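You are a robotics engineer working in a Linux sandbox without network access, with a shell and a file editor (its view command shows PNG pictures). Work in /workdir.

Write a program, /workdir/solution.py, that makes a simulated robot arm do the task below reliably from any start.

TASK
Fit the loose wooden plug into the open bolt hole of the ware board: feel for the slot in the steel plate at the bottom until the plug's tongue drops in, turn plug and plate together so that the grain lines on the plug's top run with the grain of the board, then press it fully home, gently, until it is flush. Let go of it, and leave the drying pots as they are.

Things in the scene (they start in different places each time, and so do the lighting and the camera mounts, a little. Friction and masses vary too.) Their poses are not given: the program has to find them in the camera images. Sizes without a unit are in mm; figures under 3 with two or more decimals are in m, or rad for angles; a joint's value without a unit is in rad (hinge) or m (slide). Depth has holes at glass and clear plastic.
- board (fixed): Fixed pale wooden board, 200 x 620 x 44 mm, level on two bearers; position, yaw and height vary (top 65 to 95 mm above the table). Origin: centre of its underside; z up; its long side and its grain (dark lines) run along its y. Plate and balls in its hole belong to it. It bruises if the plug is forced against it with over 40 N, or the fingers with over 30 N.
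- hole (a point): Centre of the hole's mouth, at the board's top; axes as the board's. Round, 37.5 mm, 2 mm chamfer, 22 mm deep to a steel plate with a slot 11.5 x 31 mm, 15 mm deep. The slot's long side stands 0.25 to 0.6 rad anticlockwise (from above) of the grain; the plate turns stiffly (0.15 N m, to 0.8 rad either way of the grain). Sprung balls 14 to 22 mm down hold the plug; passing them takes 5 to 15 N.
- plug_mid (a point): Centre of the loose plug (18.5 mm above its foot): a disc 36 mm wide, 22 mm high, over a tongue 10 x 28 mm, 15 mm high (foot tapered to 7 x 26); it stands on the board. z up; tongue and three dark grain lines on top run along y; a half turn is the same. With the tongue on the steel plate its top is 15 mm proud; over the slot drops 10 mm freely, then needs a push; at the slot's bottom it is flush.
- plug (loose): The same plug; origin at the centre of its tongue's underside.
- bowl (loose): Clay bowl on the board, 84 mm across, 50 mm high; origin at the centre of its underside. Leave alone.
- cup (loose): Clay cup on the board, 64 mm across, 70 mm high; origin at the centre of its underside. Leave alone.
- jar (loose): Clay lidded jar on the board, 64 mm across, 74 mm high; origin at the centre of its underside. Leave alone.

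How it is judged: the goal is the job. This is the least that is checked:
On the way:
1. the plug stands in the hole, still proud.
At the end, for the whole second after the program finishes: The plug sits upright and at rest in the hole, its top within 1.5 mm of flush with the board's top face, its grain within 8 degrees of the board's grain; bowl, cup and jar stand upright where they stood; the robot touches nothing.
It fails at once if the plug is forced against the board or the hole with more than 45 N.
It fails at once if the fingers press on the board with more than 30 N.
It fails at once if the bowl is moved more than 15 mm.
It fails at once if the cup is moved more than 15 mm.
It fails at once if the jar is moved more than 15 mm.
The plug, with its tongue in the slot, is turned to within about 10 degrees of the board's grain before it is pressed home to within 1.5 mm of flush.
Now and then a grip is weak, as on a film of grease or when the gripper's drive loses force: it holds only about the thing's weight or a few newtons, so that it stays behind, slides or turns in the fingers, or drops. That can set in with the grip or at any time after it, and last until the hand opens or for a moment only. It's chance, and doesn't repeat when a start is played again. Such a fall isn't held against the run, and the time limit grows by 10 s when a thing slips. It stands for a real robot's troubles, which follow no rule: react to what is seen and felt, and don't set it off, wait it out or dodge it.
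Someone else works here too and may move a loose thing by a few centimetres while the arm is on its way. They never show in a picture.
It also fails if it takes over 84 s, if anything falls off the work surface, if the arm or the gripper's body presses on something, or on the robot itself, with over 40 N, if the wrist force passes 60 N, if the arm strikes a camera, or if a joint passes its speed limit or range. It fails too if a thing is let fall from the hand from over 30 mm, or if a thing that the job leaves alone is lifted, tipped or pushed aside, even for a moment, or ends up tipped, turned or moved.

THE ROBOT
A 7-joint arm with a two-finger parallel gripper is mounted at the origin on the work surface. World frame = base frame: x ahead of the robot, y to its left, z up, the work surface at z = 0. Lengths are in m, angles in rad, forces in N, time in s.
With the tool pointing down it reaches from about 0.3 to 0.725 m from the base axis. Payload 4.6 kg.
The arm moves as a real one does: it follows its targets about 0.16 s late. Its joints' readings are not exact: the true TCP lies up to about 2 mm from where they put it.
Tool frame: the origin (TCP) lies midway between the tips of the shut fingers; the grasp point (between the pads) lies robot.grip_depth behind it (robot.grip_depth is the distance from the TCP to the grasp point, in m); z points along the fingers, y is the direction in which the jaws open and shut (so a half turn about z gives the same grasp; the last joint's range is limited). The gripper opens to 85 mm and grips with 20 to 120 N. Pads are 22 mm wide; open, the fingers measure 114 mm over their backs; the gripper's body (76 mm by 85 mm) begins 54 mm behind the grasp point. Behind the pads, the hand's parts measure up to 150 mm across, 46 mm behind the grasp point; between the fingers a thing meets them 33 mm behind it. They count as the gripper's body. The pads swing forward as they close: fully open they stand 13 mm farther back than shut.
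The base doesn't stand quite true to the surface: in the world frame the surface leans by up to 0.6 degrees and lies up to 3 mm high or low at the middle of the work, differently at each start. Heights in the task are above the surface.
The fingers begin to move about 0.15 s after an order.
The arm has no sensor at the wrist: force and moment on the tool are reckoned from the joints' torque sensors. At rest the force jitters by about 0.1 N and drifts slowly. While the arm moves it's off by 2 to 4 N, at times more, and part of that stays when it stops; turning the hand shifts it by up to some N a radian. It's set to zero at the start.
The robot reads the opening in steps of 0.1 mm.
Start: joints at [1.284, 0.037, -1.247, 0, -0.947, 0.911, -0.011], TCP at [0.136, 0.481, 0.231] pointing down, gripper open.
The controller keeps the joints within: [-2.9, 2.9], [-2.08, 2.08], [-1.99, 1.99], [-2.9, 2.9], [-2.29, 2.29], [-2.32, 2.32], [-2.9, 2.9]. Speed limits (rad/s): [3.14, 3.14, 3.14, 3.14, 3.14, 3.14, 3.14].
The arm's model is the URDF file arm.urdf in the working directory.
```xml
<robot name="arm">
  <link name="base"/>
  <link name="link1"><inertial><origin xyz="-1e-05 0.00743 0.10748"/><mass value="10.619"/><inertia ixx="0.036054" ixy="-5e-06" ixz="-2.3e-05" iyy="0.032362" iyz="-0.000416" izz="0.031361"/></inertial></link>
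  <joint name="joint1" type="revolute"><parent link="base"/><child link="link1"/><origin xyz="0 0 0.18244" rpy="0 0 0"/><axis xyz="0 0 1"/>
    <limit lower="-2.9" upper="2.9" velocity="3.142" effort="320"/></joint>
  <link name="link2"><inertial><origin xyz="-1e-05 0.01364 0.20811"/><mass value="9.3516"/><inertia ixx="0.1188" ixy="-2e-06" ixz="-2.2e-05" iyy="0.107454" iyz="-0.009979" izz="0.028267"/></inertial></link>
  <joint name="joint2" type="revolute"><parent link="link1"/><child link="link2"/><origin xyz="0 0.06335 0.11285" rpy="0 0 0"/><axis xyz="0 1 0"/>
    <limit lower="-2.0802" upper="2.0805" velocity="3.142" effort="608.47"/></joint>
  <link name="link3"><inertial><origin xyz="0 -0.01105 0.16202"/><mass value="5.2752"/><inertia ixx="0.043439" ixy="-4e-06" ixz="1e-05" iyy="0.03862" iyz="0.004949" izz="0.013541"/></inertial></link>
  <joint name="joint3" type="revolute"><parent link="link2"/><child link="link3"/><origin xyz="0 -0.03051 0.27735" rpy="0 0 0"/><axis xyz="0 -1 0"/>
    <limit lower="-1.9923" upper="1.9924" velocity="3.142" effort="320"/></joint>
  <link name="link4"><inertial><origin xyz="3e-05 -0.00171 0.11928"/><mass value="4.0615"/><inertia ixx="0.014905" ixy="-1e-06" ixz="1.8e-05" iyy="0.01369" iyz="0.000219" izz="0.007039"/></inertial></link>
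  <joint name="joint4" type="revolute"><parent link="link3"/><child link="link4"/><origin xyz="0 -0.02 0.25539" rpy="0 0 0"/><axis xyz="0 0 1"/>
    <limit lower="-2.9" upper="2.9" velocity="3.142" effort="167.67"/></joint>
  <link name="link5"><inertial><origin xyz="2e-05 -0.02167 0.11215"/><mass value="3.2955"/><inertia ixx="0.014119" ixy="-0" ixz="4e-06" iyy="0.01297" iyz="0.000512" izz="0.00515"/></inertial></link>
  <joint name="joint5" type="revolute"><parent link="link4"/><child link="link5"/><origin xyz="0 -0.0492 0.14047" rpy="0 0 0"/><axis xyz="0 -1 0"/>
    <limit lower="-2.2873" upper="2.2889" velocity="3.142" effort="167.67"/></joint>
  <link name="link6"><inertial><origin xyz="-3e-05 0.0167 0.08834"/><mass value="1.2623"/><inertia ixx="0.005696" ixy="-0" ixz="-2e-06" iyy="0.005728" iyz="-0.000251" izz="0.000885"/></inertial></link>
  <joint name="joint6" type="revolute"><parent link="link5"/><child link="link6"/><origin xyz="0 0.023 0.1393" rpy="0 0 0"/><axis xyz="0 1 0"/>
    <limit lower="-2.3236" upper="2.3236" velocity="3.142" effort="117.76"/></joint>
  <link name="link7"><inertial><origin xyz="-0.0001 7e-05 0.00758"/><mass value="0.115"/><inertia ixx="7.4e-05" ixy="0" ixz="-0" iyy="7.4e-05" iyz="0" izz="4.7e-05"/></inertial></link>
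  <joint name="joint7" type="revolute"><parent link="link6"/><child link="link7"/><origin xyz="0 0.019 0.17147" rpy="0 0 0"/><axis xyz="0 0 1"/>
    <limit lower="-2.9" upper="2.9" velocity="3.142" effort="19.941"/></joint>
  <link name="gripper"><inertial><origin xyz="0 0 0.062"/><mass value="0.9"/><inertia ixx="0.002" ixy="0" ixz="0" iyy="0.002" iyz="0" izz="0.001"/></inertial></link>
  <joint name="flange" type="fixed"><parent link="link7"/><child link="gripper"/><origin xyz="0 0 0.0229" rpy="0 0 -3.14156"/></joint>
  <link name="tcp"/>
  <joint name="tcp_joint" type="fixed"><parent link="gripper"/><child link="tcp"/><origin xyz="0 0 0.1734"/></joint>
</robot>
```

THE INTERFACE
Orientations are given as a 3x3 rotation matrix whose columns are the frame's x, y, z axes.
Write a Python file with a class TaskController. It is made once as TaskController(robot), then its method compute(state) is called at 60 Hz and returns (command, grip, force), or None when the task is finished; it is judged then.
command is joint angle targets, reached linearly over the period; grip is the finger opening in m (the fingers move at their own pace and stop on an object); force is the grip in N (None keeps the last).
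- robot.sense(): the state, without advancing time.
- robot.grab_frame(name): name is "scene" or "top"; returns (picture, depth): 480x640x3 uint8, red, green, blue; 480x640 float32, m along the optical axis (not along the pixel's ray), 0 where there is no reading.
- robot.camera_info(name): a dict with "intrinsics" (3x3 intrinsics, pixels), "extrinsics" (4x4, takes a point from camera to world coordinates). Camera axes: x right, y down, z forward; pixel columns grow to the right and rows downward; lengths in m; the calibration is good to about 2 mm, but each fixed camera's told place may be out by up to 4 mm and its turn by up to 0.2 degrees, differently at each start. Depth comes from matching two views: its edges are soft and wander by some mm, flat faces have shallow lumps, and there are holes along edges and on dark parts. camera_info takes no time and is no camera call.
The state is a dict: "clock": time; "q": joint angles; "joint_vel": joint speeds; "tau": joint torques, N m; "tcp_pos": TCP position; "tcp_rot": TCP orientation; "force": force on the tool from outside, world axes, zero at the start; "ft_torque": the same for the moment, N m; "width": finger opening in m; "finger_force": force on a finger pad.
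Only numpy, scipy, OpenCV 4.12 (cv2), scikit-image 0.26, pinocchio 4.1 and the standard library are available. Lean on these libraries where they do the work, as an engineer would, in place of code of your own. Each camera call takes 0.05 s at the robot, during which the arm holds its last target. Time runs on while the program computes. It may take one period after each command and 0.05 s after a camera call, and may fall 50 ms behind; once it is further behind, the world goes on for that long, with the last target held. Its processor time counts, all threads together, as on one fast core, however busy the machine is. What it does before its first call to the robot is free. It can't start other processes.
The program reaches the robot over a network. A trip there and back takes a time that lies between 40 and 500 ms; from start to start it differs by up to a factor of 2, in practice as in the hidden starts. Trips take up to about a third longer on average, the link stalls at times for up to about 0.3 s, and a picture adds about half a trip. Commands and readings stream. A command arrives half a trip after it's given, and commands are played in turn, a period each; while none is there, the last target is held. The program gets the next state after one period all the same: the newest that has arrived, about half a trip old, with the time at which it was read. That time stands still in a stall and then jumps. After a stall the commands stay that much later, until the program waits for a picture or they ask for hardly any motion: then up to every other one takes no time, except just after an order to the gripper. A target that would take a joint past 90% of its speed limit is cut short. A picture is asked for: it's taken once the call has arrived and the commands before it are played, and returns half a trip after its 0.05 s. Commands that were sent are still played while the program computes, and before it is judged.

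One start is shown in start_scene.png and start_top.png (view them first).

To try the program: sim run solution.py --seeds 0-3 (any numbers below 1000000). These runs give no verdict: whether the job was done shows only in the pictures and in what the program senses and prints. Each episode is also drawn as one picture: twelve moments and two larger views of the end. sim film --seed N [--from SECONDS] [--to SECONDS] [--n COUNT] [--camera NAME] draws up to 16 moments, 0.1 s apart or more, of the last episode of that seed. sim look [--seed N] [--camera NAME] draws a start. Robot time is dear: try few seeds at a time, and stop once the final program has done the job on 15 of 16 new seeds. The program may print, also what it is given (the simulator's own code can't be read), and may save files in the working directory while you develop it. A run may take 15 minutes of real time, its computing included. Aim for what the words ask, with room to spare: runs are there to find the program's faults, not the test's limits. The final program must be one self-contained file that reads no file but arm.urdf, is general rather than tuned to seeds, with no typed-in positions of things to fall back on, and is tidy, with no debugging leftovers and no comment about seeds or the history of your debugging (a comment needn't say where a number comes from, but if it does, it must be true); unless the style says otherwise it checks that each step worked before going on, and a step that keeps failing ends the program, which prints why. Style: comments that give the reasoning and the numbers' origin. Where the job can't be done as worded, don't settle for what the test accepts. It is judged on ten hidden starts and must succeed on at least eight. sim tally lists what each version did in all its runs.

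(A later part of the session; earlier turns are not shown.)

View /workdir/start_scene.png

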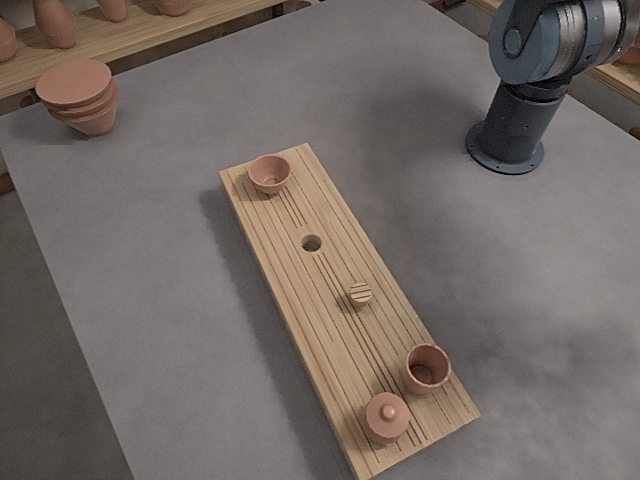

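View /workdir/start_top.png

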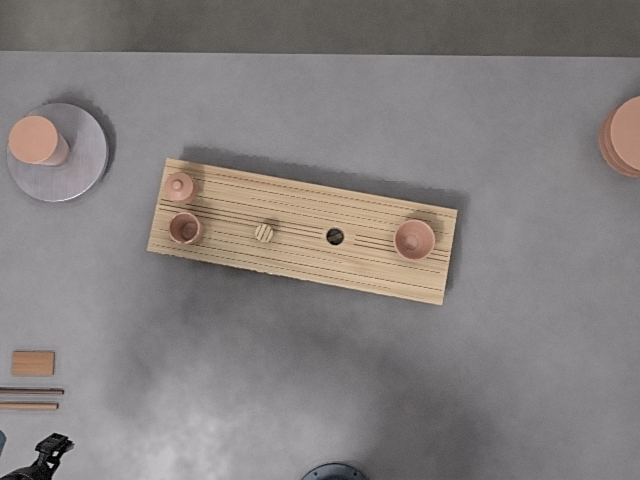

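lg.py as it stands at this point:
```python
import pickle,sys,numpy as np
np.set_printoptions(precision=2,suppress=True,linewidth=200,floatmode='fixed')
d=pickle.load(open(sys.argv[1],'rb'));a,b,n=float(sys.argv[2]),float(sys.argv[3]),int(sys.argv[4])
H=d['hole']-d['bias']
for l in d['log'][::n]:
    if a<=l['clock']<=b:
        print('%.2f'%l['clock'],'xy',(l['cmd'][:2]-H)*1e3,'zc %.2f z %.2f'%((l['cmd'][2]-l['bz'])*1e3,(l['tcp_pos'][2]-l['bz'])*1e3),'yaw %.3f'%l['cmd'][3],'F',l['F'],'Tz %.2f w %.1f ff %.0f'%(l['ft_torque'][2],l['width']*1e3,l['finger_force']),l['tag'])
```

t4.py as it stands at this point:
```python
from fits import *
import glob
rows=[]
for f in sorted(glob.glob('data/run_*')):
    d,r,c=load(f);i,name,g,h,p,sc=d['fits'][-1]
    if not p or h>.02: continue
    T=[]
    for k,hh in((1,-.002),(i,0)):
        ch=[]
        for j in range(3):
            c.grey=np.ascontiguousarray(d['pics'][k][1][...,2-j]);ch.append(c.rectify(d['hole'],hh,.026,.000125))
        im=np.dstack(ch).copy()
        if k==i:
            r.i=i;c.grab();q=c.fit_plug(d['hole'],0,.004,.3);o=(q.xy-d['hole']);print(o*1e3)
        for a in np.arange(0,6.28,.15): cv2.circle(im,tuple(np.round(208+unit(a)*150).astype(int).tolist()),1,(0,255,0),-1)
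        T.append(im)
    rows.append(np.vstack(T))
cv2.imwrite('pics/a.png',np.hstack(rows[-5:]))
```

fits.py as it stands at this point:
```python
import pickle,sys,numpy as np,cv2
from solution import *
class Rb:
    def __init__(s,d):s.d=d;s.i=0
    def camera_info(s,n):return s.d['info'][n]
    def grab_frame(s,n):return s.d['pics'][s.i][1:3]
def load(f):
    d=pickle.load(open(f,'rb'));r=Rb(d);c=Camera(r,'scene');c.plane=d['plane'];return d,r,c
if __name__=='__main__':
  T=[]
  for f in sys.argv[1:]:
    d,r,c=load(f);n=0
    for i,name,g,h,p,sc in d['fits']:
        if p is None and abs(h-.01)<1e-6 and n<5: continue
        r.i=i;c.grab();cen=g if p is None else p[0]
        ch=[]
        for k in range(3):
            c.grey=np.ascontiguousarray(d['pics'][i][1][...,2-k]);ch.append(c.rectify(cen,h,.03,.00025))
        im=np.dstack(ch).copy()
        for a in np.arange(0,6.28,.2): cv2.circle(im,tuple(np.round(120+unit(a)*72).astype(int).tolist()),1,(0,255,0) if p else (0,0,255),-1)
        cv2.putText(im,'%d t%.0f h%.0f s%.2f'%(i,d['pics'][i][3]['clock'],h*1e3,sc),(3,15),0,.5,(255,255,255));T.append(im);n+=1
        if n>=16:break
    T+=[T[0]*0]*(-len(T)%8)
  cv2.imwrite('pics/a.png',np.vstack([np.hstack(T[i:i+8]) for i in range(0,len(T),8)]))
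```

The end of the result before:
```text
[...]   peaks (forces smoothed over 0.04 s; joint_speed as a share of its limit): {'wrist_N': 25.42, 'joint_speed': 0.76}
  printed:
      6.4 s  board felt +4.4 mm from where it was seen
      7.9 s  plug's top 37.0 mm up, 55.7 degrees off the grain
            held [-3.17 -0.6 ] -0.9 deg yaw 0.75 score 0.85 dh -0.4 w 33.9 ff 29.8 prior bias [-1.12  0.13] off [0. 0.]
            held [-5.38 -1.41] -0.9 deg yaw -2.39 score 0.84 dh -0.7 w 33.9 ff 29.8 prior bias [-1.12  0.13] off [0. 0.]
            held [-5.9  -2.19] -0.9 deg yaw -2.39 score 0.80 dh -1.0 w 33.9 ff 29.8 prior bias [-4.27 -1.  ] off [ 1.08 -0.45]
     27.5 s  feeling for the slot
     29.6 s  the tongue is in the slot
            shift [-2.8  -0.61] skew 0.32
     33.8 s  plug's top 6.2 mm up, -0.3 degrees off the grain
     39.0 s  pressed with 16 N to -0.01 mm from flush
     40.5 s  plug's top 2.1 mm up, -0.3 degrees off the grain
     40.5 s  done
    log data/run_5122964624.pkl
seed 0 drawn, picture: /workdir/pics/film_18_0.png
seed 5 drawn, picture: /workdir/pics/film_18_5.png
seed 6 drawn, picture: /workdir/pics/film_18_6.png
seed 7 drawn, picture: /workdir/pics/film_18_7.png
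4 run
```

```bash
cd /workdir; python lg.py data/run_5122964624.pkl 19 33 12; python t4.py; cp pics/a.png pics/b.png; python fits.py data/run_5122964624.pkl data/run_5126701287.pkl
```

View /workdir/pics/a.png

View /workdir/pics/b.png

```text
19.09 xy [ 5.59 70.77] zc 33.80 z 34.24 yaw -2.394 F [-4.43  0.26 -0.92] Tz -0.29 w 33.9 ff 30 advance/enter_hole/move
19.29 xy [ 3.57 42.20] zc 33.80 z 34.19 yaw -2.394 F [-4.81  0.33 -1.22] Tz -0.27 w 33.9 ff 30 advance/enter_hole/move
19.49 xy [ 1.95 19.21] zc 33.80 z 34.14 yaw -2.394 F [-4.60  0.07 -1.28] Tz -0.33 w 33.9 ff 30 advance/enter_hole/move
19.69 xy [0.96 5.06] zc 33.80 z 34.01 yaw -2.394 F [-5.05  0.01 -0.39] Tz -0.29 w 33.9 ff 30 advance/enter_hole/move
19.89 xy [ 0.60 -0.06] zc 33.80 z 33.89 yaw -2.394 F [-4.91 -0.04 -0.71] Tz -0.39 w 33.9 ff 30 advance/enter_hole/move
20.09 xy [ 0.57 -0.38] zc 33.80 z 33.81 yaw -2.394 F [-4.09  0.15 -0.18] Tz -0.25 w 33.9 ff 30 advance/enter_hole/see_held_plug/see_held_plug/settle/wait_for
20.29 xy [ 0.57 -0.38] zc 33.80 z 33.80 yaw -2.394 F [-3.82  0.73 -0.88] Tz -0.23 w 33.9 ff 30 advance/enter_hole/see_held_plug/see_held_plug/settle/wait_for
20.77 xy [ 0.55 -0.29] zc 33.80 z 33.80 yaw -2.333 F [-4.39  0.28 -0.50] Tz -0.26 w 33.9 ff 30 advance/enter_hole/move
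20.97 xy [0.45 0.16] zc 33.80 z 33.81 yaw -2.030 F [-4.75  0.37 -0.23] Tz -0.29 w 33.9 ff 30 advance/enter_hole/move
21.18 xy [0.30 0.76] zc 33.79 z 33.79 yaw -1.620 F [-5.19 -0.83 -0.14] Tz -0.38 w 33.9 ff 30 advance/enter_hole/move
21.38 xy [0.22 1.12] zc 33.79 z 33.78 yaw -1.378 F [-4.49 -1.10 -1.01] Tz -0.29 w 33.9 ff 30 advance/enter_hole/move
21.57 xy [0.21 1.15] zc 33.70 z 33.79 yaw -1.352 F [-4.00 -1.29 -0.71] Tz -0.27 w 33.9 ff 30 advance/enter_hole/dip_tongue/move
21.77 xy [0.21 1.15] zc 30.13 z 33.75 yaw -1.352 F [-3.55 -1.93 -0.47] Tz -0.28 w 33.9 ff 30 advance/enter_hole/dip_tongue/move
21.98 xy [0.21 1.15] zc 22.99 z 32.06 yaw -1.352 F [-2.78 -2.18 -0.83] Tz -0.27 w 33.9 ff 30 advance/enter_hole/dip_tongue/move
22.18 xy [0.21 1.15] zc 18.97 z 25.85 yaw -1.352 F [-4.17 -2.46 -1.11] Tz -0.34 w 33.9 ff 30 advance/enter_hole/dip_tongue/move
22.38 xy [0.21 1.15] zc 18.80 z 20.30 yaw -1.352 F [-3.77 -2.72  0.11] Tz -0.36 w 33.9 ff 30 advance/enter_hole/dip_tongue/settle/wait_for
22.57 xy [0.21 1.15] zc 18.80 z 18.98 yaw -1.352 F [-3.51 -1.97 -0.17] Tz -0.27 w 33.9 ff 30 advance/enter_hole/dip_tongue/tare/wait
22.77 xy [0.21 1.15] zc 18.47 z 18.87 yaw -1.352 F [ 0.28  0.07 -0.04] Tz -0.25 w 33.9 ff 30 advance/enter_hole/lower
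22.98 xy [0.21 1.15] zc 17.80 z 18.70 yaw -1.352 F [-0.02 -0.20  0.09] Tz -0.27 w 33.9 ff 30 advance/enter_hole/lower
23.18 xy [0.21 1.15] zc 17.08 z 17.98 yaw -1.352 F [-0.19  0.10  0.09] Tz -0.26 w 33.9 ff 30 advance/enter_hole/lower
23.38 xy [0.21 1.15] zc 16.44 z 17.34 yaw -1.352 F [-0.32 -0.39 -0.96] Tz -0.31 w 33.9 ff 30 advance/enter_hole/lower
23.57 xy [0.21 1.15] zc 15.81 z 16.71 yaw -1.352 F [-1.45 -0.08 -1.71] Tz -0.32 w 33.9 ff 30 advance/enter_hole/lower
23.77 xy [0.21 1.15] zc 15.20 z 16.10 yaw -1.352 F [ 0.40 -0.27 -1.41] Tz -0.27 w 33.9 ff 30 advance/enter_hole/lower
23.98 xy [0.21 1.15] zc 14.52 z 15.42 yaw -1.352 F [-0.40 -0.28 -2.13] Tz -0.29 w 33.9 ff 30 advance/enter_hole/lower
24.17 xy [0.21 1.15] zc 13.88 z 14.78 yaw -1.352 F [-0.61 -0.23 -1.66] Tz -0.29 w 33.9 ff 30 advance/enter_hole/lower
24.38 xy [0.21 1.15] zc 13.21 z 14.11 yaw -1.352 F [-0.88 -0.01 -1.14] Tz -0.30 w 33.9 ff 30 advance/enter_hole/lower
24.57 xy [0.21 1.15] zc 12.57 z 13.47 yaw -1.352 F [-0.96 -0.92 -1.24] Tz -0.34 w 33.9 ff 30 advance/enter_hole/lower
24.77 xy [0.21 1.15] zc 11.96 z 12.86 yaw -1.352 F [-1.22 -1.05  0.56] Tz -0.34 w 33.9 ff 30 advance/enter_hole/lower
24.98 xy [0.21 1.15] zc 11.42 z 12.32 yaw -1.352 F [-2.06 -2.24  3.37] Tz -0.32 w 33.9 ff 30 advance/enter_hole/lower
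25.18 xy [0.15 1.10] zc 10.84 z 11.74 yaw -1.352 F [-4.65 -3.92  6.58] Tz -0.35 w 33.9 ff 30 advance/enter_hole/lower
25.38 xy [0.02 1.00] zc 10.33 z 11.23 yaw -1.352 F [-5.84 -4.44 10.32] Tz -0.30 w 33.9 ff 31 advance/enter_hole/lower
25.57 xy [-0.16  0.88] zc 9.77 z 10.67 yaw -1.352 F [-8.07 -5.36 11.93] Tz -0.34 w 33.9 ff 31 advance/enter_hole/lower
25.77 xy [-0.35  0.77] zc 9.29 z 9.53 yaw -1.352 F [-6.70 -4.23  1.97] Tz -0.37 w 33.9 ff 30 advance/enter_hole/lower
25.98 xy [-0.49  0.69] zc 8.30 z 8.81 yaw -1.352 F [-5.74 -2.93  1.10] Tz -0.32 w 33.9 ff 30 advance/find_slot/lower
26.18 xy [-0.61  0.62] zc 7.30 z 8.08 yaw -1.352 F [-5.92 -2.83  0.84] Tz -0.35 w 33.9 ff 30 advance/find_slot/lower
26.38 xy [-0.74  0.57] zc 6.33 z 7.23 yaw -1.352 F [-5.64 -2.19  1.22] Tz -0.30 w 33.9 ff 30 advance/find_slot/lower
26.57 xy [-0.88  0.54] zc 5.80 z 6.70 yaw -1.352 F [-7.40 -0.78 10.82] Tz -0.28 w 33.9 ff 31 advance/find_slot/lower
26.77 xy [-1.10  0.52] zc 5.51 z 6.41 yaw -1.352 F [-9.00  0.10 19.39] Tz -0.28 w 33.9 ff 32 advance/find_slot/lower
26.98 xy [-1.35  0.53] zc 5.40 z 6.30 yaw -1.352 F [-9.34  0.35 22.15] Tz -0.30 w 33.9 ff 32 advance/find_slot/lower
27.18 xy [-1.60  0.55] zc 5.37 z 6.27 yaw -1.352 F [-9.17  0.86 23.18] Tz -0.28 w 33.9 ff 32 advance/find_slot/lower
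27.38 xy [-1.83  0.56] zc 5.36 z 6.26 yaw -1.352 F [-8.52  0.59 22.75] Tz -0.29 w 33.9 ff 32 advance/find_slot/lower
27.57 xy [-2.02  0.57] zc 5.86 z 6.26 yaw -1.365 F [-7.94  0.58 22.09] Tz -0.31 w 33.9 ff 32 advance/find_slot
27.77 xy [-2.16  0.57] zc 5.90 z 6.30 yaw -1.405 F [-7.46 -0.35 17.19] Tz -0.39 w 33.9 ff 31 advance/find_slot
27.98 xy [-2.28  0.55] zc 5.61 z 6.01 yaw -1.444 F [-6.49 -1.09 11.14] Tz -0.37 w 33.9 ff 31 advance/find_slot
28.18 xy [-2.37  0.52] zc 4.65 z 5.25 yaw -1.457 F [-4.65 -0.08  2.41] Tz -0.35 w 33.9 ff 30 advance/find_slot/lower
28.38 xy [-2.39  0.52] zc 3.90 z 4.80 yaw -1.457 F [-3.17 -0.23  1.87] Tz -0.29 w 33.9 ff 30 advance/find_slot/lower
28.57 xy [-2.42  0.52] zc 3.26 z 4.16 yaw -1.457 F [-4.16 -0.11  3.23] Tz -0.29 w 33.9 ff 30 advance/find_slot/lower
28.77 xy [-2.46  0.52] zc 2.67 z 3.57 yaw -1.457 F [-3.61 -0.27  0.15] Tz -0.27 w 33.9 ff 30 advance/find_slot/lower
28.98 xy [-2.47  0.51] zc 2.27 z 3.17 yaw -1.457 F [-2.81 -0.89  2.17] Tz -0.27 w 33.9 ff 30 advance/find_slot/lower
29.18 xy [-2.47  0.51] zc 1.82 z 2.72 yaw -1.457 F [-2.03 -1.06  2.14] Tz -0.24 w 33.9 ff 30 advance/find_slot/lower
29.38 xy [-2.47  0.51] zc 1.24 z 2.14 yaw -1.457 F [-2.27 -1.67  2.97] Tz -0.27 w 33.9 ff 30 advance/find_slot/lower
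29.57 xy [-2.47  0.51] zc 1.21 z 1.54 yaw -1.457 F [-2.22 -1.55  3.28] Tz -0.28 w 33.9 ff 30 advance/find_slot/lower
29.77 xy [-2.42  0.49] zc 1.21 z 1.28 yaw -1.509 F [-2.83 -1.85  3.33] Tz -0.31 w 33.9 ff 30 advance/turn_to_grain/turn_to_grain/turn_plug
29.98 xy [-2.37  0.44] zc 1.21 z 1.14 yaw -1.578 F [-1.77 -3.26  2.36] Tz -0.09 w 33.9 ff 30 advance/turn_to_grain/turn_to_grain/turn_plug
30.18 xy [-2.31  0.38] zc 1.21 z 1.04 yaw -1.647 F [-3.07 -2.44  3.12] Tz -0.11 w 33.9 ff 30 advance/turn_to_grain/turn_to_grain/turn_plug
30.38 xy [-2.25  0.33] zc 1.21 z 0.99 yaw -1.716 F [-1.30 -2.12  1.85] Tz -0.08 w 33.9 ff 30 advance/turn_to_grain/turn_to_grain/turn_plug
30.57 xy [-2.18  0.29] zc 1.21 z 0.92 yaw -1.785 F [-0.72 -0.49  2.21] Tz -0.09 w 33.9 ff 30 advance/turn_to_grain/turn_to_grain/turn_plug
30.77 xy [-2.14  0.25] zc 1.21 z 0.84 yaw -1.831 F [-1.36 -0.34  2.41] Tz -0.19 w 33.9 ff 30 advance/turn_to_grain/turn_to_grain/turn_plug/settle/wait_for
30.98 xy [-2.14  0.25] zc 1.21 z 0.74 yaw -1.831 F [ 0.13 -0.76  1.77] Tz -0.13 w 33.9 ff 30 advance/turn_to_grain/turn_to_grain/turn_plug/settle/wait_for
31.18 xy [-2.19  0.29] zc 1.21 z 0.77 yaw -1.777 F [0.00 0.25 0.14] Tz -0.08 w 33.9 ff 30 advance/turn_to_grain/turn_to_grain/turn_plug
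31.38 xy [-2.19  0.29] zc 1.21 z 0.87 yaw -1.777 F [-2.70  2.50  0.12] Tz -0.31 w 33.9 ff 30 advance/turn_to_grain/turn_to_grain/turn_plug/settle/wait_for
31.57 xy [-2.19  0.29] zc 1.21 z 0.92 yaw -1.777 F [-2.37  1.97 -2.44] Tz -0.47 w 33.8 ff 30 withdraw/release/slide_fingers
31.77 xy [-2.19  0.29] zc 1.21 z 1.05 yaw -1.777 F [-2.23  1.03 -0.28] Tz -0.40 w 35.5 ff 4 withdraw/release/set_opening/wait_for
31.98 xy [-2.19  0.29] zc 1.21 z 1.23 yaw -1.777 F [-1.91  0.37  0.25] Tz -0.36 w 46.6 ff 0 withdraw/release/set_opening/wait_for
32.17 xy [-2.19  0.29] zc 1.21 z 1.22 yaw -1.777 F [-1.70  0.58  0.60] Tz -0.34 w 75.2 ff 0 withdraw/release/set_opening/wait_for
32.38 xy [-2.19  0.29] zc 4.12 z 1.24 yaw -1.777 F [-1.96  0.84  0.50] Tz -0.36 w 85.0 ff 0 withdraw/move
32.58 xy [-2.19  0.29] zc 25.26 z 2.21 yaw -1.777 F [-2.32  0.84 -0.20] Tz -0.36 w 85.0 ff 0 withdraw/move
32.77 xy [-2.19  0.29] zc 43.66 z 16.82 yaw -1.777 F [-1.48 -0.02 -1.15] Tz -0.33 w 85.0 ff 0 withdraw/move
32.98 xy [-2.19  0.29] zc 45.00 z 37.82 yaw -1.793 F [-0.63  0.41 -0.06] Tz -0.26 w 85.0 ff 0 withdraw/move
[0.5  0.25]
[ 0.75 -0.25]
[ 0.25 -1.25]
[ 0.5 -0.5]
[ 0.25 -1.  ]
[-1.  -1.5]
[ 0.25 -1.  ]
[ 0. -2.]
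```

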